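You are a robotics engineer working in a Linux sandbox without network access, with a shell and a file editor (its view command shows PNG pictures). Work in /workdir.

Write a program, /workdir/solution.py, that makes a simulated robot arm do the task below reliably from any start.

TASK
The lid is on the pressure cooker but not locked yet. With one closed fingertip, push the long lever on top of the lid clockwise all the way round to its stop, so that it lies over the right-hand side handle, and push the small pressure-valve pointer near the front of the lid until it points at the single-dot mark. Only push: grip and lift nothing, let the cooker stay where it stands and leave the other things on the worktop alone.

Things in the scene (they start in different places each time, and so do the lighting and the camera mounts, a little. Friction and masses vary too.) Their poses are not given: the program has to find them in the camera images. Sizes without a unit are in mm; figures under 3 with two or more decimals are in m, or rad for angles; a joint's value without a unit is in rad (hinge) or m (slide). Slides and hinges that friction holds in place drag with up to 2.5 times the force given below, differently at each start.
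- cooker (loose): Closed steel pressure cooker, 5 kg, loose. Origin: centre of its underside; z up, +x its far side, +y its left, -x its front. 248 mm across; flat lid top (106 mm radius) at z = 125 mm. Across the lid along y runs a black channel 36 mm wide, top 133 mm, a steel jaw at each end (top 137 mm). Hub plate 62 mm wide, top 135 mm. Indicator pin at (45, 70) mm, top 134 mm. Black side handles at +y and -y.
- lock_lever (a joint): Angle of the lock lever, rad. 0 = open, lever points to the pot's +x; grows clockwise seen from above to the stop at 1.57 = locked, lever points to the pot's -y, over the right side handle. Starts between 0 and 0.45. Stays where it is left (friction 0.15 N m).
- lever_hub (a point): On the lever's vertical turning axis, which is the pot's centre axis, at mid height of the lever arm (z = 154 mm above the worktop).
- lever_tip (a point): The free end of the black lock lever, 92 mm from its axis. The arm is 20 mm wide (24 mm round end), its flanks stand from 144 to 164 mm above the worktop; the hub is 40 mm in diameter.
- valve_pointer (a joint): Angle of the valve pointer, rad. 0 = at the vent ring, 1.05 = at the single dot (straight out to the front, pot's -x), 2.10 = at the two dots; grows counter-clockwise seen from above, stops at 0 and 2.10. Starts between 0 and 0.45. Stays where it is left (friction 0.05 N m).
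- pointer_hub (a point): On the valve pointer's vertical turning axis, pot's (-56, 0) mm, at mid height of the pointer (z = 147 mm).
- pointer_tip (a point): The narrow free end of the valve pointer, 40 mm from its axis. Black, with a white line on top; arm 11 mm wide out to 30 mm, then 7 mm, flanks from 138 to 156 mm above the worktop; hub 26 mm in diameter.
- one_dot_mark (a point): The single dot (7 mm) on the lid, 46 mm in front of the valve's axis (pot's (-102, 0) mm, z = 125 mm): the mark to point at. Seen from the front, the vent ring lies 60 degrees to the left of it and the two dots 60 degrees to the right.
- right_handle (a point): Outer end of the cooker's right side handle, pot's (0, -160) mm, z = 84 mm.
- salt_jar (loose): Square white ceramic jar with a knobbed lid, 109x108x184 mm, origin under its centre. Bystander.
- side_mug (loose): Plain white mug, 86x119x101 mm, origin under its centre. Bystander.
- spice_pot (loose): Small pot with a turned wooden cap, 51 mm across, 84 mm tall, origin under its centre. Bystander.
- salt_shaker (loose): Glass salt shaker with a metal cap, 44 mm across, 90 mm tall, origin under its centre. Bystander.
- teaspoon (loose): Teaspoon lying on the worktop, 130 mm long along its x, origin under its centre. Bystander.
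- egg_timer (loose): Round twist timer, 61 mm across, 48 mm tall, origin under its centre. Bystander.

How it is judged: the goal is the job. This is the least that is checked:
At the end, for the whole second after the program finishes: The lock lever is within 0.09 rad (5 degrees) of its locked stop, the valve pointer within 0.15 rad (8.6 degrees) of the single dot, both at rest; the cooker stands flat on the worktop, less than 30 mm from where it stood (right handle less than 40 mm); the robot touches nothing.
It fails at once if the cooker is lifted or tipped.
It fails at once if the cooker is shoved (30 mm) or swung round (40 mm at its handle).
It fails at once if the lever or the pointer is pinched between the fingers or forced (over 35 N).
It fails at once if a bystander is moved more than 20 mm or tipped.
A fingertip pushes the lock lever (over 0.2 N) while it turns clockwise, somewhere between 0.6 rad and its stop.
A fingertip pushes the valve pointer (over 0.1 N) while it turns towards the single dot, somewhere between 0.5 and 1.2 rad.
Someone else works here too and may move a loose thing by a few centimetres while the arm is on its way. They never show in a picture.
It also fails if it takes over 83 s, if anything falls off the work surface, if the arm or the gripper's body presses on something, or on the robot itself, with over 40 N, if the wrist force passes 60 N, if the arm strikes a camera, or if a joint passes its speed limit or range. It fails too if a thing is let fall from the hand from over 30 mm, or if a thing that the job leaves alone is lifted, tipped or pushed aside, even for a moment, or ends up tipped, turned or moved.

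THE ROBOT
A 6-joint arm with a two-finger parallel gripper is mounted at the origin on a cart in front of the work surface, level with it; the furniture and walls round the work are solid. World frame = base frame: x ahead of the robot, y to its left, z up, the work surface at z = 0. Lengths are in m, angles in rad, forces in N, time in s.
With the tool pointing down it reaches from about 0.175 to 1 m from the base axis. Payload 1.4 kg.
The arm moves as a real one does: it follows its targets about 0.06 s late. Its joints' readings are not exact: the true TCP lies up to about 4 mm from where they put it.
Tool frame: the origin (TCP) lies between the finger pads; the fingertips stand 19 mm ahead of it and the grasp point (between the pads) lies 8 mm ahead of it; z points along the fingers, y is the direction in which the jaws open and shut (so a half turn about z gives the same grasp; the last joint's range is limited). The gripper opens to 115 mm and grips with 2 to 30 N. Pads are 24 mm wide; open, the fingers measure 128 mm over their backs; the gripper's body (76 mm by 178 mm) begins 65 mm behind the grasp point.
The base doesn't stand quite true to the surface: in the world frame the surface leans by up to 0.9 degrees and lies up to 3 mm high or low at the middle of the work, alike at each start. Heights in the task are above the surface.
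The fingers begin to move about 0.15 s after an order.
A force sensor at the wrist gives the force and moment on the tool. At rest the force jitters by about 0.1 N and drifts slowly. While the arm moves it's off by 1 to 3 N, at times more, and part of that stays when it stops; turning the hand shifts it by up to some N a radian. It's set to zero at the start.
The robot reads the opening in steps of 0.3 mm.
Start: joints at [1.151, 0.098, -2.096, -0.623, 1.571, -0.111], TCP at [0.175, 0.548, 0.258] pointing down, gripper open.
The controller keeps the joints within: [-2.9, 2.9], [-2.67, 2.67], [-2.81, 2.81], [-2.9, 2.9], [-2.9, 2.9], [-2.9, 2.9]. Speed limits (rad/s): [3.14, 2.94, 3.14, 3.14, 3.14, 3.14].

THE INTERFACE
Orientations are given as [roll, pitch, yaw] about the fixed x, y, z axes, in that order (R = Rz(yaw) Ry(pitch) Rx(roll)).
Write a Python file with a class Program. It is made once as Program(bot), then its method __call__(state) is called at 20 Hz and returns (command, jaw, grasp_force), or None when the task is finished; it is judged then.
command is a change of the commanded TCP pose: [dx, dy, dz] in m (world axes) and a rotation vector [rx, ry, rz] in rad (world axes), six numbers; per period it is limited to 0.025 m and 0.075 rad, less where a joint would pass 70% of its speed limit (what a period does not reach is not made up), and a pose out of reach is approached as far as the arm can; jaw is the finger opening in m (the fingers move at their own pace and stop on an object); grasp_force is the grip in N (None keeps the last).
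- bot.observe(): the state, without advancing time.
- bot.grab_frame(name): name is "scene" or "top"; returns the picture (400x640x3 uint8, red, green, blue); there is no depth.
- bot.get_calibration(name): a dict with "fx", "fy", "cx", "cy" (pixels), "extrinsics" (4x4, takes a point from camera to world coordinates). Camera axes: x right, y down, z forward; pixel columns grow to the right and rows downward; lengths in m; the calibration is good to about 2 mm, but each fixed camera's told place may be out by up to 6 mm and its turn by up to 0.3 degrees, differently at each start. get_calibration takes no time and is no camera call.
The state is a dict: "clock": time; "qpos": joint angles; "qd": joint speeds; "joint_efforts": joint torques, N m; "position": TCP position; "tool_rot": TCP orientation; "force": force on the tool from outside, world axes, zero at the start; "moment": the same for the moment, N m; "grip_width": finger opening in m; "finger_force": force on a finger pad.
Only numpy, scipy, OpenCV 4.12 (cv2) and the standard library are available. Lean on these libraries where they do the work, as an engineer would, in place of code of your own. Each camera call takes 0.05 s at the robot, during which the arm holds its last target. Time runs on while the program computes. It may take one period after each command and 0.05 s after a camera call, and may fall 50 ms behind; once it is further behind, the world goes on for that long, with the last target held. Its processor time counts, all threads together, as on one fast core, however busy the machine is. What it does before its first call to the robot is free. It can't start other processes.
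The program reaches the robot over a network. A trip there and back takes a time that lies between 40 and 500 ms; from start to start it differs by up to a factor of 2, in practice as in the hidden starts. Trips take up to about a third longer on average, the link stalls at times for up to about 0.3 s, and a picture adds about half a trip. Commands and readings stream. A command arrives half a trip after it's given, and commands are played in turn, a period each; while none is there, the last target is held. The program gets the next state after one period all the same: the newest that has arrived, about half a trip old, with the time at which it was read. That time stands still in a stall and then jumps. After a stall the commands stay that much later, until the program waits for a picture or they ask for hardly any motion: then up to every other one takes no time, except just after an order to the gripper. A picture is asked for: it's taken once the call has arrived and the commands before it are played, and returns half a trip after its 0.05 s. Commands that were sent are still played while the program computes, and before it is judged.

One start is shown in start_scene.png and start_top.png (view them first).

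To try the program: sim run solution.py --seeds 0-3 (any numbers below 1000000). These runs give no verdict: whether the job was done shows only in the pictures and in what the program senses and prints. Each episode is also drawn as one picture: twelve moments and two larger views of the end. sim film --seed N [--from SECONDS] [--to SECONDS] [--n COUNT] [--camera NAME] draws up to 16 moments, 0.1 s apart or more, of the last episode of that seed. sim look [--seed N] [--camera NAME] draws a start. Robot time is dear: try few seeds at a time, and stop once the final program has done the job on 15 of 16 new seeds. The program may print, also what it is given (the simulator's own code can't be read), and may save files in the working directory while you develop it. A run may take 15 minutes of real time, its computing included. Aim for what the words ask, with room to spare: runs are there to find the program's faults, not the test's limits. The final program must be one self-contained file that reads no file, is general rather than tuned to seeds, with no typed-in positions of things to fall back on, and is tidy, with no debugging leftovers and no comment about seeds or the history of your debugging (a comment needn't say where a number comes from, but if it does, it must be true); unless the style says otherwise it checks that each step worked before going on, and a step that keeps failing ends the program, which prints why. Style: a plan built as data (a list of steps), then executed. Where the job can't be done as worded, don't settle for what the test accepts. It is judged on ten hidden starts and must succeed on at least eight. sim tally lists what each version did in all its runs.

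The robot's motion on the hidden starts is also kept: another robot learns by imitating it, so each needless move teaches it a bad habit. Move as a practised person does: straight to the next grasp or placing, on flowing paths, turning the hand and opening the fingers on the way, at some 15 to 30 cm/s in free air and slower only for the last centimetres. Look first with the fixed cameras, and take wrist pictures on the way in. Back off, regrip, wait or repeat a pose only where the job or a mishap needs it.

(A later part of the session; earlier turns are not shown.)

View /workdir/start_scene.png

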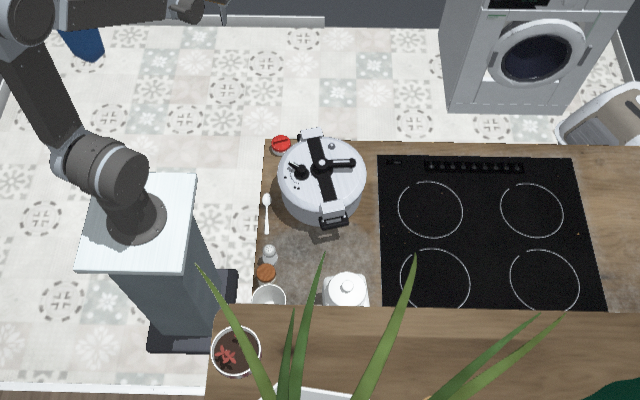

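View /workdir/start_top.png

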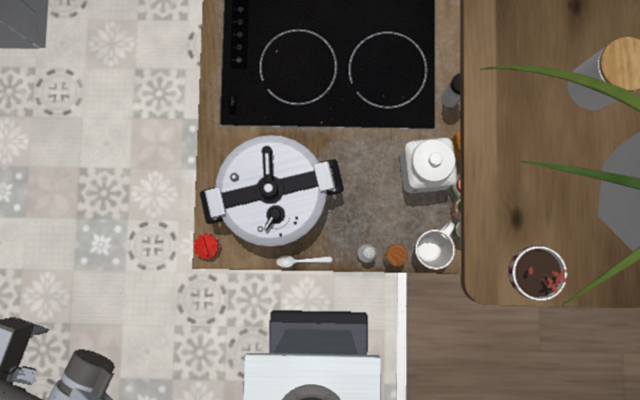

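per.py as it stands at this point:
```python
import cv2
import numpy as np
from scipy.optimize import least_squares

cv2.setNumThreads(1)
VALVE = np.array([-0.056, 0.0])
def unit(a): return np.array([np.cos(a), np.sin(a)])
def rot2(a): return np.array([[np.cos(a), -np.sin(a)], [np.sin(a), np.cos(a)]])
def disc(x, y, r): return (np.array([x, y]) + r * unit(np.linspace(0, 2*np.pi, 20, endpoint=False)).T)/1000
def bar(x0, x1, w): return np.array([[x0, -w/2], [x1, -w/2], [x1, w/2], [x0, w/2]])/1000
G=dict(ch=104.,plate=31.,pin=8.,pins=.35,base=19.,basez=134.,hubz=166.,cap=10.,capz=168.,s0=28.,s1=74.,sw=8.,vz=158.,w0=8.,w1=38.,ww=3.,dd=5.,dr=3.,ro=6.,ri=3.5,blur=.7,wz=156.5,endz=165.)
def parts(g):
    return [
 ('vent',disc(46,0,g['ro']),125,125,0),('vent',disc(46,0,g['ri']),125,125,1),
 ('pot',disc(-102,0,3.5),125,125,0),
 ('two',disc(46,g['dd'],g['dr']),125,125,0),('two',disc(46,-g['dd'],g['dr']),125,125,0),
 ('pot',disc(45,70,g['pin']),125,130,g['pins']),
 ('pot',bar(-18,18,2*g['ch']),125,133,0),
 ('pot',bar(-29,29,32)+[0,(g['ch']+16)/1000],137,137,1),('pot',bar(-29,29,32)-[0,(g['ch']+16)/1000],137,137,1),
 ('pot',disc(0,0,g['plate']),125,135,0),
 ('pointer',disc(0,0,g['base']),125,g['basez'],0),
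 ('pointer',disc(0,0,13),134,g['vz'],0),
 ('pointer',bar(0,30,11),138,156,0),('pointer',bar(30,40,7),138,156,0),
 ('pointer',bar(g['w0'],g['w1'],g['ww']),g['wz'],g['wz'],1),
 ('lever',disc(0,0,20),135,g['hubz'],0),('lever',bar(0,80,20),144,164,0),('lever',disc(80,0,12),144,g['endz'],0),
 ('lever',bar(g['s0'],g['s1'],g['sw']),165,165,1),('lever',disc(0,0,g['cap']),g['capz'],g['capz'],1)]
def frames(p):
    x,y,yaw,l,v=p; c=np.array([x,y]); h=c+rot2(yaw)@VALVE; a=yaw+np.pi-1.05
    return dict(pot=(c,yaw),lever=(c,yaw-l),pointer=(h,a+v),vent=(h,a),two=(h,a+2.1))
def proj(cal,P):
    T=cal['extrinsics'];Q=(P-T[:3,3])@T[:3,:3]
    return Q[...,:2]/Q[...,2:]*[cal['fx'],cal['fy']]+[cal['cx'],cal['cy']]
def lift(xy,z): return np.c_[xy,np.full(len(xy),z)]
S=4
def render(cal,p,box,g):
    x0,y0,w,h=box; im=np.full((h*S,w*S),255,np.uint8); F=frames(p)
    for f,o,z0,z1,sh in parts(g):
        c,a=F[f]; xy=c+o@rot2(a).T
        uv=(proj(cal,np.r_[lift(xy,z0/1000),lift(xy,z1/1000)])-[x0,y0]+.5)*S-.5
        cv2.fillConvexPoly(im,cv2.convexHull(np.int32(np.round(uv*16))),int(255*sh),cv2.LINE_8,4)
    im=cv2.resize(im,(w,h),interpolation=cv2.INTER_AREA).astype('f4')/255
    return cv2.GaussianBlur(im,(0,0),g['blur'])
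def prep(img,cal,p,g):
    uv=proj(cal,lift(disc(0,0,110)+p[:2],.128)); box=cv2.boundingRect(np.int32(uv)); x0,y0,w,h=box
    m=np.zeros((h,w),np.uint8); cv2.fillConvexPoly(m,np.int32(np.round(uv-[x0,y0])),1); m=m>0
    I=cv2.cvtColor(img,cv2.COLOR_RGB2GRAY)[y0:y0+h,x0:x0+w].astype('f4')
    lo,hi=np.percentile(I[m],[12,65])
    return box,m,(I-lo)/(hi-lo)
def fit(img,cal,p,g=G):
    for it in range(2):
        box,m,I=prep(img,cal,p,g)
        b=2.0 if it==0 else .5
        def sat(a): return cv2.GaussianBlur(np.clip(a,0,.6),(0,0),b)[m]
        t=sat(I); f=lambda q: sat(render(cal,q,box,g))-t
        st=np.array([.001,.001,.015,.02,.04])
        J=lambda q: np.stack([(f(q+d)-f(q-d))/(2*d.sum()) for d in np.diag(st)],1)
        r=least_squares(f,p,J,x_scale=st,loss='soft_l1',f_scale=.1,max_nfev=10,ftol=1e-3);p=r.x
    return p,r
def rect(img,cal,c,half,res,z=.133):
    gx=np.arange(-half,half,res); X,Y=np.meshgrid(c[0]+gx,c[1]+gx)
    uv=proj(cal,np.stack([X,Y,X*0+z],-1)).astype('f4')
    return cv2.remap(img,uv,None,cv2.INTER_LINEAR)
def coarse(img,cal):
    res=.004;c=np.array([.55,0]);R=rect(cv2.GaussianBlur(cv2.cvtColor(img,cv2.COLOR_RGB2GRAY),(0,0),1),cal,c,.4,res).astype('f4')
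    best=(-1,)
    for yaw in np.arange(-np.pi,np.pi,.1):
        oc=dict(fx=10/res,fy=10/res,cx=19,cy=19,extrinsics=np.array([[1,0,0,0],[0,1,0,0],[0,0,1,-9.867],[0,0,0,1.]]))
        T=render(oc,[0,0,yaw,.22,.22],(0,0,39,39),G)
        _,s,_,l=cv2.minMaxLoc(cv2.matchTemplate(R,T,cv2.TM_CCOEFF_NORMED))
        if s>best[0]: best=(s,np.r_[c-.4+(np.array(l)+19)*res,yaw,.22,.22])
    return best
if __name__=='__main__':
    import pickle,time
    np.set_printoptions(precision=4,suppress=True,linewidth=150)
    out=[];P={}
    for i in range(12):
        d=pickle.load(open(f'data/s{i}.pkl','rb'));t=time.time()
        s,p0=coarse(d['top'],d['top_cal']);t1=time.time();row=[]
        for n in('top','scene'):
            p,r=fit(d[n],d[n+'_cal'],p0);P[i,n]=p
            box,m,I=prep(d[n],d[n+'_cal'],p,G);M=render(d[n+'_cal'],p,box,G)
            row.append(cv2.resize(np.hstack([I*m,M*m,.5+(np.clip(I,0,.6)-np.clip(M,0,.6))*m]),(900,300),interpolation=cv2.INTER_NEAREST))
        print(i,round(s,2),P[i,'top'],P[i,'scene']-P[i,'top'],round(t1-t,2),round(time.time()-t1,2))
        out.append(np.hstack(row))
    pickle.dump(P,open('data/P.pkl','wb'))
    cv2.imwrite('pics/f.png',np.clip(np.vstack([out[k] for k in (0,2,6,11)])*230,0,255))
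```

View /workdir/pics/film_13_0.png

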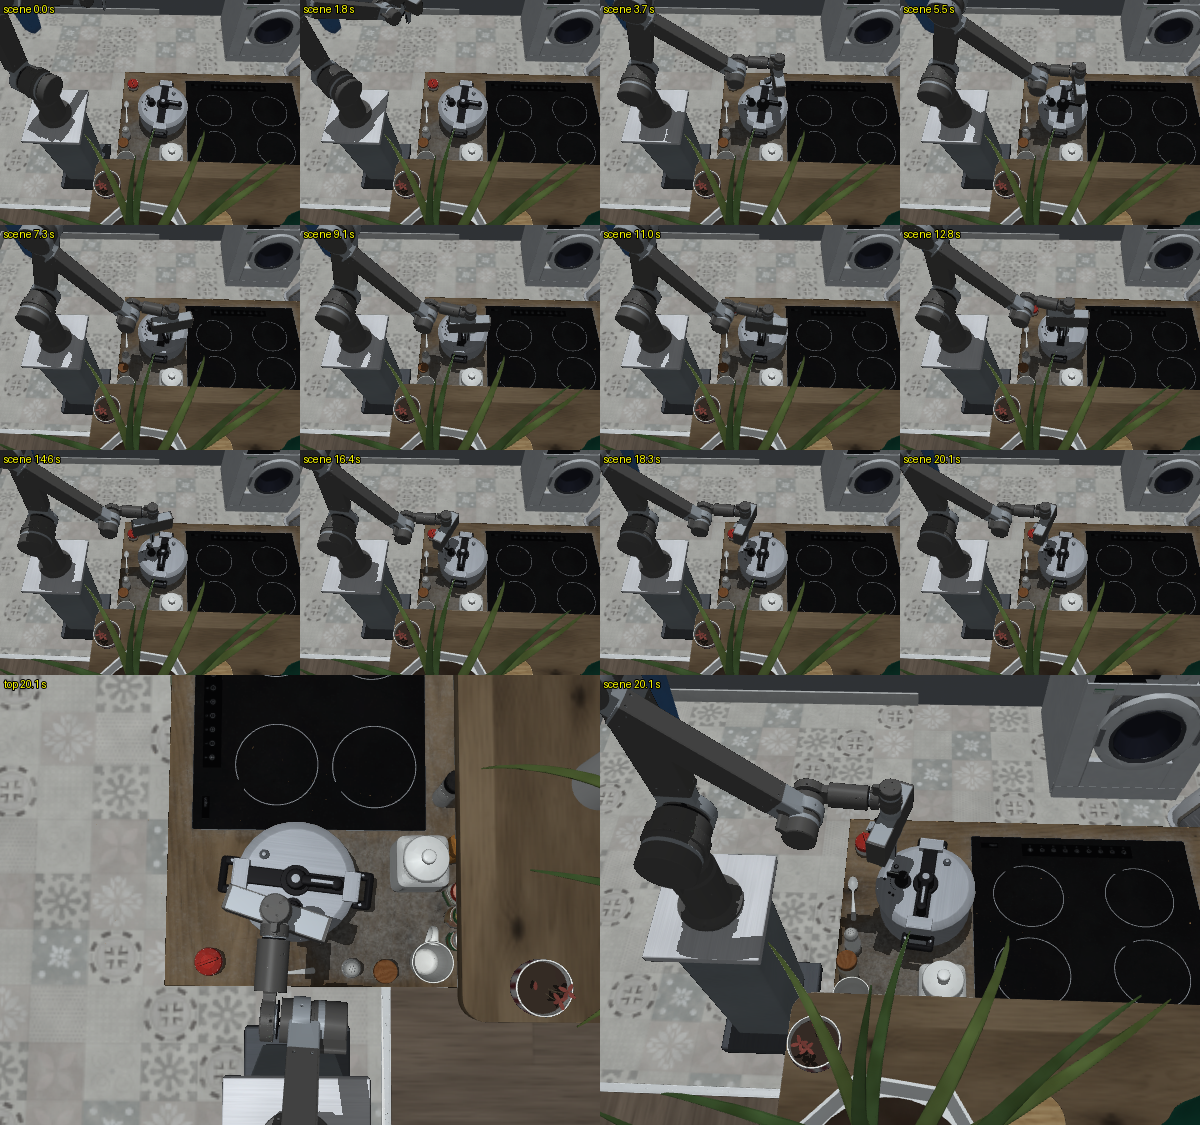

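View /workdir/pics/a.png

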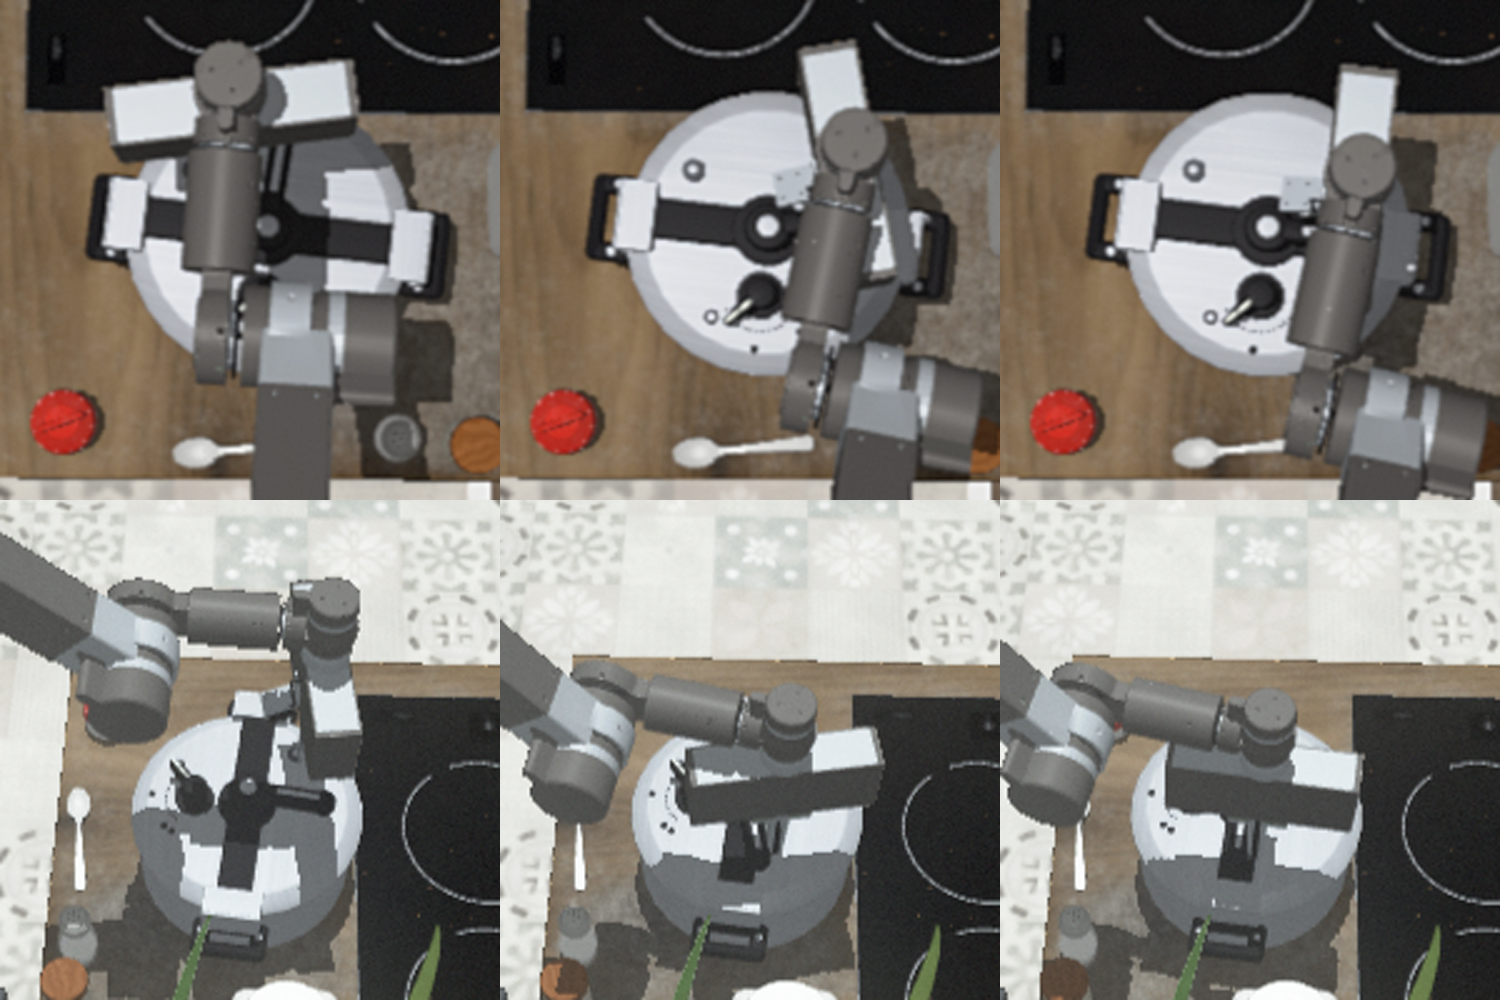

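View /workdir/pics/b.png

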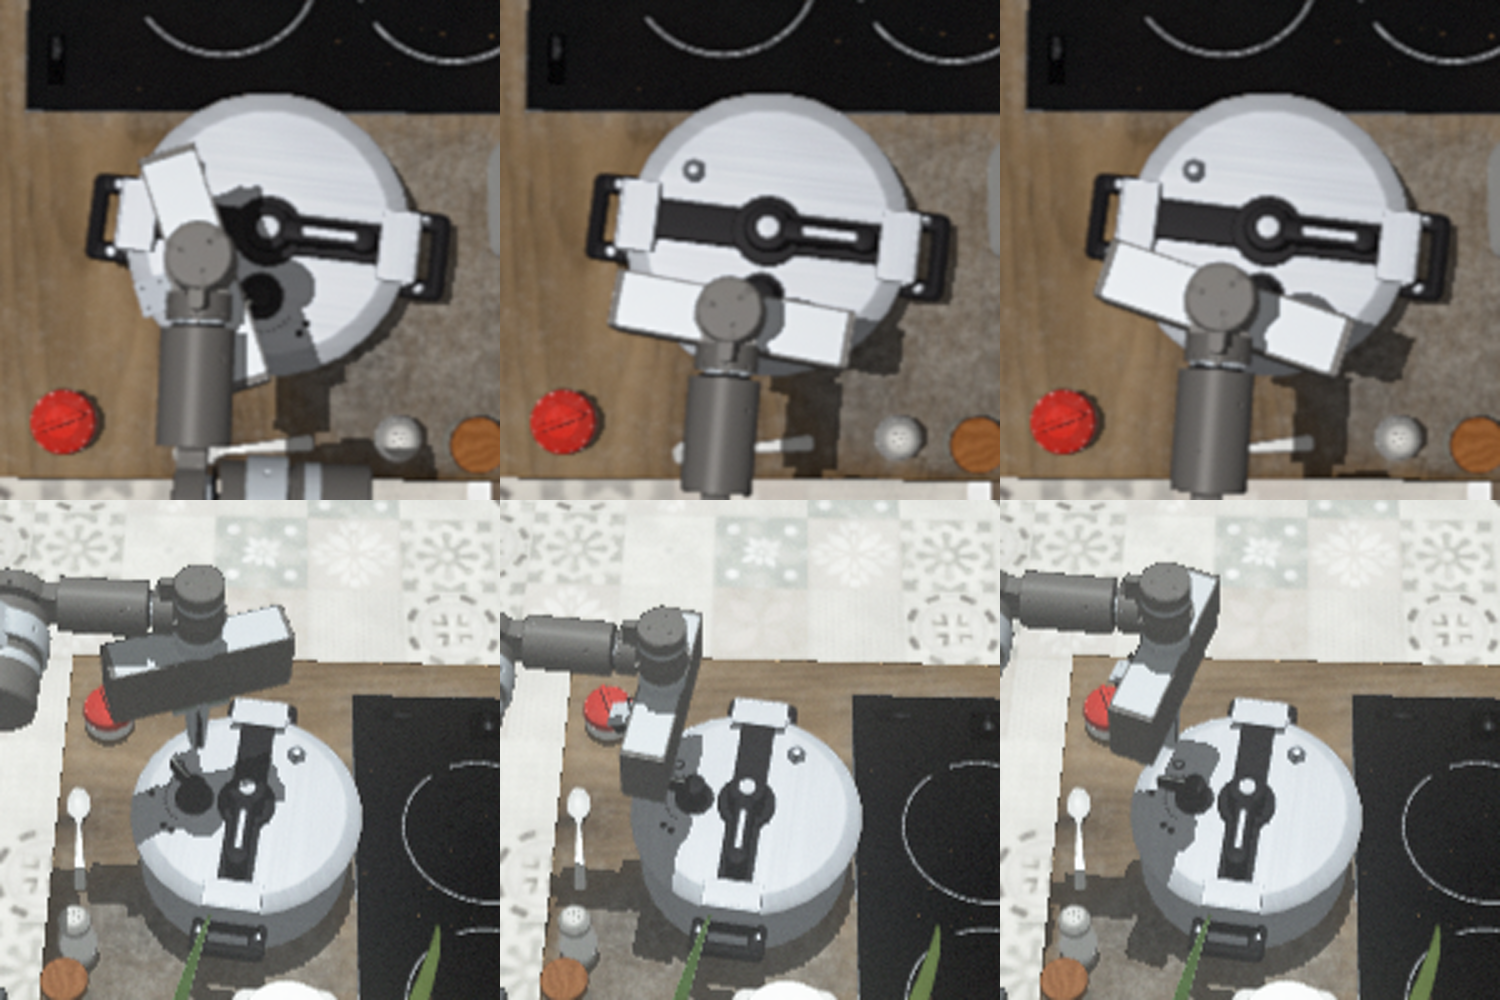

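```bash
cd /workdir; cat > geo.py <<'E'
from per import *
import per,pickle,time
np.set_printoptions(precision=4,suppress=True,linewidth=170)
def norm(a,s,eps):
    d=a-cv2.GaussianBlur(a,(0,0),s); return d/np.sqrt(cv2.GaussianBlur(d*d,(0,0),s)+eps**2)
SG=2.0;EPS=.04
def prep2(img,cal,p):
    uv=proj(cal,lift(disc(0,0,108)+p[:2],.128)); x0,y0,w,h=cv2.boundingRect(np.int32(uv)); box=x0,y0,w,h=x0-4,y0-4,w+8,h+8
    m=np.zeros((h,w),np.uint8); cv2.fillConvexPoly(m,np.int32(np.round(uv-[x0,y0])),1); m=m>0
    I=cv2.cvtColor(img,cv2.COLOR_RGB2GRAY)[y0:y0+h,x0:x0+w].astype('f4')
    return box,m,I/np.percentile(I[m],90)
def feat(a): return norm(np.log(a+.1),SG,EPS*2)
def model(cal,q,box,g): return feat(.2+.8*render(cal,q,box,g))
def fit2(img,cal,p,g):
    box,m,I=prep2(img,cal,p);t=feat(I)[m]
    f=lambda q: model(cal,q,box,g)[m]-t
    st=np.array([.0007,.0007,.01,.012,.03])
    J=lambda q: np.stack([(f(q+d)-f(q-d))/(2*d.sum()) for d in np.diag(st)],1)
    r=least_squares(f,p,J,x_scale=st,loss='soft_l1',f_scale=.5,max_nfev=15,ftol=1e-4);return r.x
if __name__=='__main__':
    D=[pickle.load(open(f'data/s{i}.pkl','rb')) for i in range(12)];P=pickle.load(open('data/P.pkl','rb'))
    g=dict(G);keys=list(g);steps=np.array([{'pins':.05,'blur':.1}.get(k,.7) for k in keys])
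    for it in range(4):
        for (i,n) in P: P[i,n]=fit2(D[i][n],D[i][n+'_cal'],P[i,n],g)
        d=np.array([P[i,'scene']-P[i,'top'] for i in range(12)]);print(d.mean(0),d.std(0))
        if it==3:break
        S_=[(D[i][n+'_cal'],P[i,n])+prep2(D[i][n],D[i][n+'_cal'],P[i,n]) for i,n in P];S_=[(c,p,b,m,feat(I)[m]) for c,p,b,m,I in S_]
        f=lambda x:np.concatenate([model(c,p,b,dict(zip(keys,x)))[m]-t for c,p,b,m,t in S_])
        J=lambda q: np.stack([(f(q+d)-f(q-d))/(2*d.sum()) for d in np.diag(steps)],1)
        r=least_squares(f,[g[k] for k in keys],J,x_scale=steps,loss='soft_l1',f_scale=.5,max_nfev=8);g=dict(zip(keys,r.x));print({k:round(float(v),2) for k,v in g.items()},r.cost)
    for i in range(12):print(P[i,'top'],d[i])
    pickle.dump((P,g),open('data/P2.pkl','wb'))
    out=[]
    for i in (0,2,6,11):
        row=[]
        for n in('top','scene'):
            b,m,I=prep2(D[i][n],D[i][n+'_cal'],P[i,n]);M=model(D[i][n+'_cal'],P[i,n],b,g);I=feat(I)
            row.append(cv2.resize(np.hstack([I*m,M*m,(I-M)*m]),(900,300),interpolation=cv2.INTER_NEAREST))
        out.append(np.hstack(row))
    cv2.imwrite('pics/f.png',np.uint8(np.clip(np.vstack(out)*70+128,0,255)))
E
OMP_NUM_THREADS=1 python3 geo.py
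```

View /workdir/pics/f.png

```text
[-0.0006  0.0008  0.0023 -0.0137 -0.0295] [0.0052 0.0035 0.0034 0.0134 0.0211]
{'ch': 105.18, 'plate': 30.46, 'pin': 60.08, 'pins': 7.68, 'base': 20.0, 'basez': 132.3, 'hubz': 161.38, 'cap': 8.63, 'capz': 165.73, 's0': 29.98, 's1': 73.91, 'sw': 6.54, 'vz': 154.84, 'w0': 10.43, 'w1': 38.47, 'ww': 2.86, 'dd': 5.31, 'dr': 3.1, 'ro': 6.01, 'ri': 3.57, 'blur': 0.64, 'wz': 157.72, 'endz': 158.75} 7106.882918000221
[-0.0006  0.0013  0.0023 -0.0176 -0.0115] [0.0052 0.0036 0.0033 0.0106 0.0209]
{'ch': 105.24, 'plate': 30.46, 'pin': -45.42, 'pins': 8.59, 'base': 20.07, 'basez': 131.4, 'hubz': 159.52, 'cap': 8.65, 'capz': 165.31, 's0': 29.97, 's1': 73.85, 'sw': 6.36, 'vz': 153.51, 'w0': 10.46, 'w1': 38.32, 'ww': 2.88, 'dd': 5.28, 'dr': 3.11, 'ro': 6.03, 'ri': 3.54, 'blur': 0.64, 'wz': 157.9, 'endz': 158.37} 7021.871054083109
[-0.0005  0.0013  0.0023 -0.0175 -0.0084] [0.0052 0.0036 0.0033 0.012  0.019 ]
{'ch': 105.24, 'plate': 30.46, 'pin': -45.42, 'pins': 8.59, 'base': 20.07, 'basez': 131.4, 'hubz': 159.52, 'cap': 8.65, 'capz': 165.31, 's0': 29.97, 's1': 73.85, 'sw': 6.36, 'vz': 153.51, 'w0': 10.46, 'w1': 38.32, 'ww': 2.88, 'dd': 5.28, 'dr': 3.11, 'ro': 6.03, 'ri': 3.54, 'blur': 0.64, 'wz': 157.9, 'endz': 158.37} 6982.369076430798
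[-0.0005  0.0013  0.0023 -0.0175 -0.0084] [0.0052 0.0036 0.0033 0.012  0.019 ]
[ 0.5673  0.0045 -0.112   0.0538  0.3083] [-0.007   0.0052 -0.0023 -0.0447 -0.0262]
[ 0.5654  0.0608 -0.3711  0.2381  0.2338] [ 0.0071 -0.0055  0.005  -0.0044 -0.0186]
[ 0.5438  0.0176 -0.328   0.2744  0.3463] [-0.0069  0.0052  0.0041 -0.0173 -0.0315]
[ 0.5792  0.0005 -0.1598  0.3364  0.3314] [ 0.0009  0.0013  0.0016 -0.004   0.009 ]
[ 0.5657 -0.0051  0.2962  0.4194  0.1119] [-0.0008 -0.0012  0.0084 -0.0266  0.009 ]
[ 0.5705  0.0767 -0.1746  0.0158  0.1643] [ 0.0004 -0.0021  0.0061 -0.0119  0.0005]
[ 0.5727  0.0023 -0.0782  0.0813  0.1541] [ 0.0016  0.0042  0.0017 -0.0259 -0.0127]
[0.539  0.0289 0.3776 0.0913 0.3014] [-0.0039  0.0013 -0.0047 -0.0128  0.0161]
[ 0.5421 -0.0102 -0.0333  0.3292  0.3936] [ 0.0082 -0.0009  0.0014 -0.0153  0.0145]
[0.5823 0.0169 0.2195 0.3244 0.4233] [-0.0095  0.0052  0.0024 -0.027  -0.027 ]
[ 0.5805  0.0074 -0.284   0.2209  0.0681] [0.0032 0.0054 0.0016 0.0003 0.0062]
[ 0.5698 -0.0067  0.0505  0.4348  0.3951] [ 0.0001 -0.0022  0.0018 -0.021  -0.0401]
```

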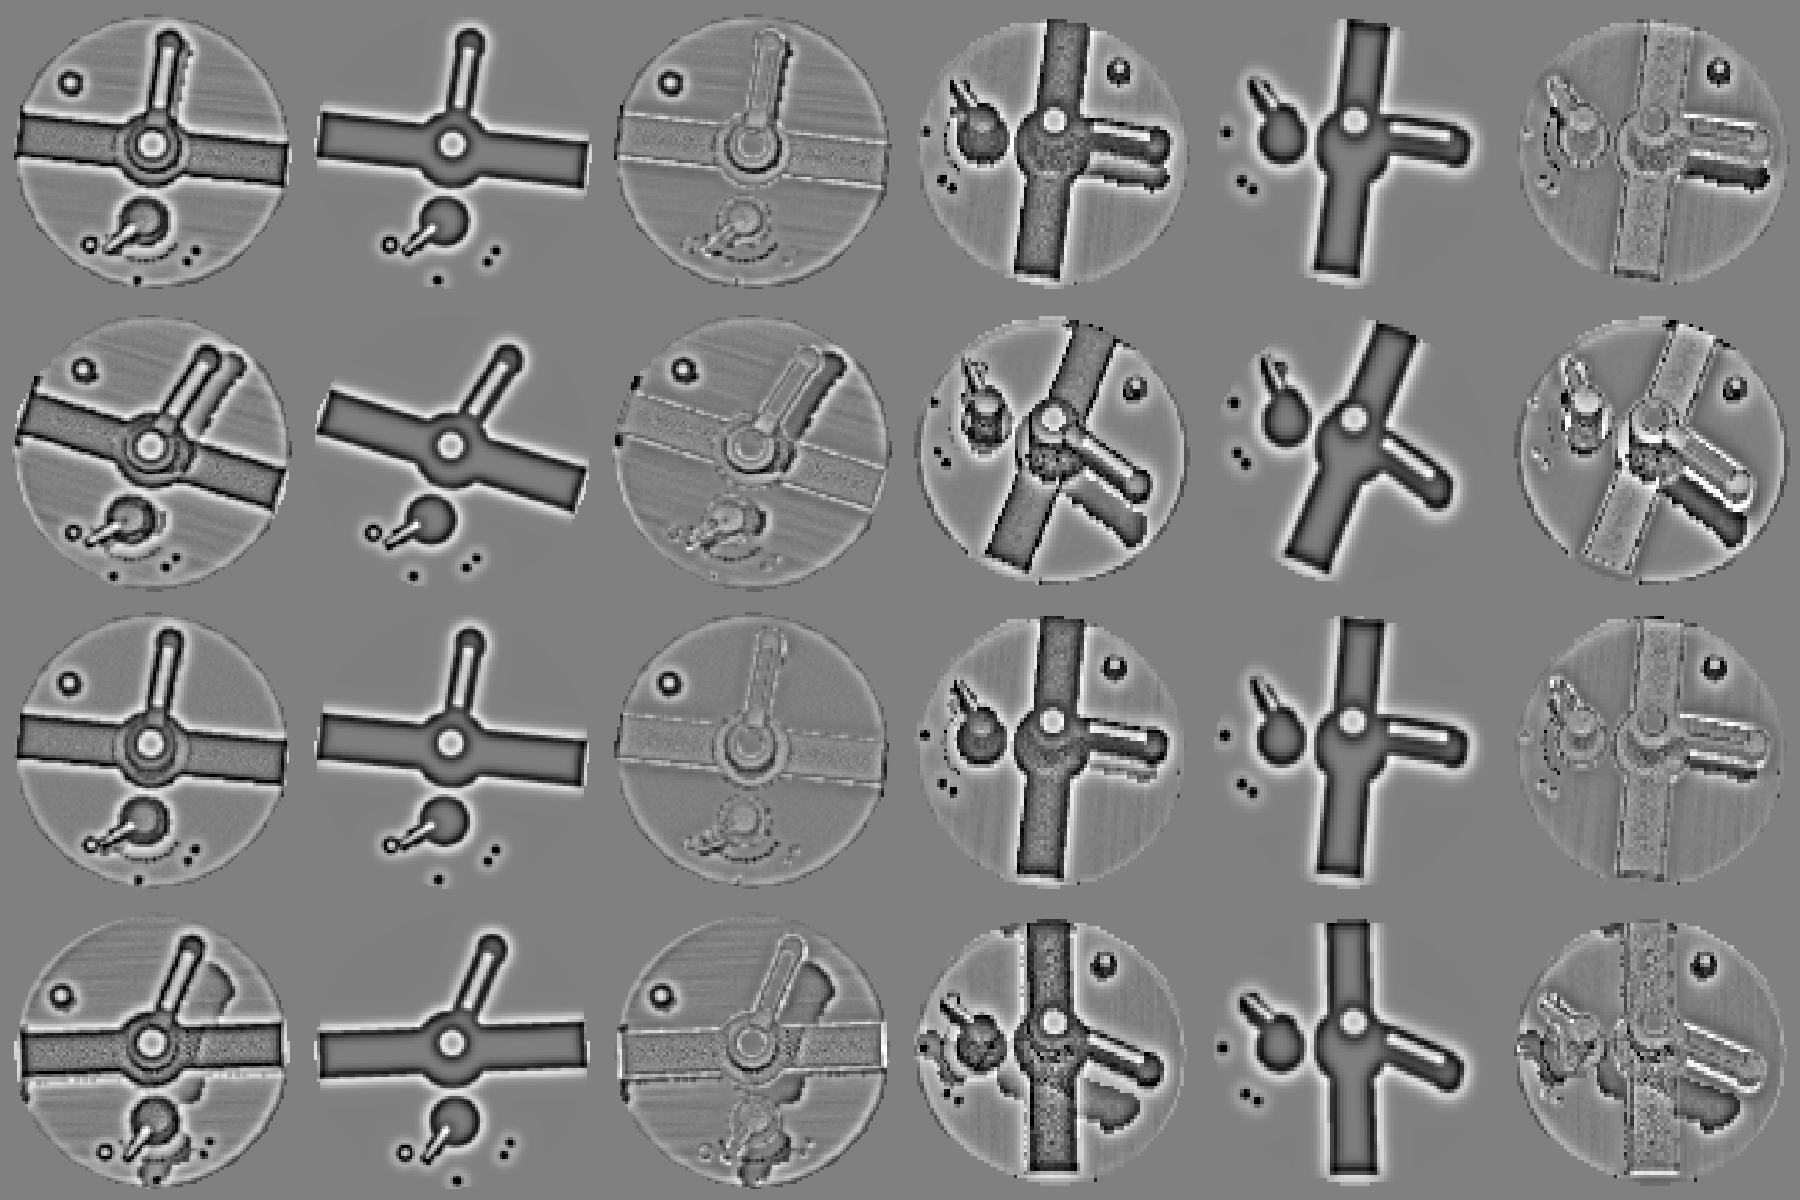

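```bash
cd /workdir; python3 - <<'E'
s=open('per.py').read()
s=s.replace("('pot',disc(45,70,g['pin']),125,130,g['pins'])","('pot',disc(45,70,g['pin']),125,128,.3),('pot',disc(45,70,g['pini']),134,134,1)")
s=s.replace("pin=8.,pins=.35","pin=9.,pini=4.,lz=162.,lz0=144.,lw=20.,sz=164.,er=12.,chw=18.,pz=156.")
s=s.replace("('lever',bar(0,80,20),144,164,0),('lever',disc(80,0,12),144,g['endz'],0)","('lever',bar(0,80,g['lw']),g['lz0'],g['lz'],0),('lever',disc(80,0,g['er']),g['lz0'],g['endz'],0)")
s=s.replace("165,165,1)","g['sz'],g['sz'],1)").replace("bar(-18,18,","bar(-g['chw'],g['chw'],").replace("138,156,0","138,g['pz'],0")
open('per.py','w').write(s)
E
OMP_NUM_THREADS=1 python3 geo.py
```

```text
[-0.0006  0.001   0.0027 -0.0202 -0.0282] [0.0052 0.0035 0.0031 0.0149 0.0204]
{'ch': 105.14, 'plate': 30.39, 'pin': 9.59, 'pini': 3.89, 'lz': 160.63, 'lz0': 148.46, 'lw': 19.04, 'sz': 165.24, 'er': 11.43, 'chw': 17.51, 'pz': 151.91, 'base': 20.0, 'basez': 131.39, 'hubz': 159.95, 'cap': 8.75, 'capz': 165.65, 's0': 29.67, 's1': 73.76, 'sw': 7.15, 'vz': 153.94, 'w0': 10.62, 'w1': 37.39, 'ww': 2.94, 'dd': 5.29, 'dr': 3.23, 'ro': 6.21, 'ri': 3.32, 'blur': 0.57, 'wz': 156.1, 'endz': 160.25} 5837.948136627674
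[-0.0005  0.0015  0.0027 -0.0116 -0.0203] [0.0053 0.0036 0.0034 0.0067 0.0154]
{'ch': 105.23, 'plate': 30.41, 'pin': 9.6, 'pini': 3.89, 'lz': 160.44, 'lz0': 148.66, 'lw': 19.09, 'sz': 165.23, 'er': 11.35, 'chw': 17.49, 'pz': 151.37, 'base': 20.08, 'basez': 130.76, 'hubz': 158.99, 'cap': 8.76, 'capz': 164.97, 's0': 29.73, 's1': 73.88, 'sw': 7.06, 'vz': 152.97, 'w0': 10.55, 'w1': 37.31, 'ww': 2.9, 'dd': 5.29, 'dr': 3.23, 'ro': 6.18, 'ri': 3.3, 'blur': 0.56, 'wz': 155.73, 'endz': 160.91} 5732.65433421731
[-0.0005  0.0015  0.0025 -0.0114 -0.0202] [0.0052 0.0037 0.0031 0.0056 0.0144]
{'ch': 105.23, 'plate': 30.41, 'pin': 9.6, 'pini': 3.89, 'lz': 160.44, 'lz0': 148.66, 'lw': 19.09, 'sz': 165.23, 'er': 11.35, 'chw': 17.49, 'pz': 151.37, 'base': 20.08, 'basez': 130.76, 'hubz': 158.99, 'cap': 8.76, 'capz': 164.97, 's0': 29.73, 's1': 73.88, 'sw': 7.06, 'vz': 152.97, 'w0': 10.55, 'w1': 37.31, 'ww': 2.9, 'dd': 5.29, 'dr': 3.23, 'ro': 6.18, 'ri': 3.3, 'blur': 0.56, 'wz': 155.73, 'endz': 160.91} 5716.895482569933
[-0.0005  0.0015  0.0025 -0.0109 -0.0195] [0.0052 0.0037 0.0031 0.0055 0.0138]
[ 0.5673  0.0045 -0.1122  0.052   0.3037] [-0.007   0.0058 -0.0014 -0.0251 -0.035 ]
[ 0.5655  0.0609 -0.3705  0.2399  0.2285] [ 0.0071 -0.0056  0.0042 -0.0066 -0.0234]
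[ 0.5438  0.0177 -0.3277  0.2748  0.3366] [-0.0068  0.0056  0.0041 -0.0093 -0.0285]
[ 0.5792  0.0005 -0.1603  0.3371  0.326 ] [ 0.0008  0.0015  0.0019 -0.0068 -0.0024]
[ 0.5657 -0.0052  0.2962  0.4172  0.1021] [-0.0008 -0.0009  0.0083 -0.0124 -0.0134]
[ 0.5706  0.0768 -0.1744  0.0186  0.1612] [ 0.0005 -0.0019  0.0061 -0.0089 -0.0054]
[ 0.5727  0.0024 -0.0782  0.083   0.1492] [ 0.0016  0.0046  0.0018 -0.0138 -0.0176]
[0.539  0.0289 0.377  0.0898 0.3   ] [-0.004   0.0015 -0.0044 -0.0086 -0.0117]
[ 0.5422 -0.01   -0.0328  0.3313  0.4022] [ 0.0081 -0.001   0.0021 -0.0097 -0.028 ]
[0.5823 0.0169 0.2194 0.3245 0.4206] [-0.0095  0.0054  0.0029 -0.0162 -0.0444]
[ 0.5806  0.0075 -0.2836  0.2271  0.0604] [ 0.0033  0.0056  0.0023 -0.0023  0.0046]
[ 0.5699 -0.0067  0.0504  0.4338  0.3921] [ 0.0003 -0.0021  0.0017 -0.0114 -0.0288]
```

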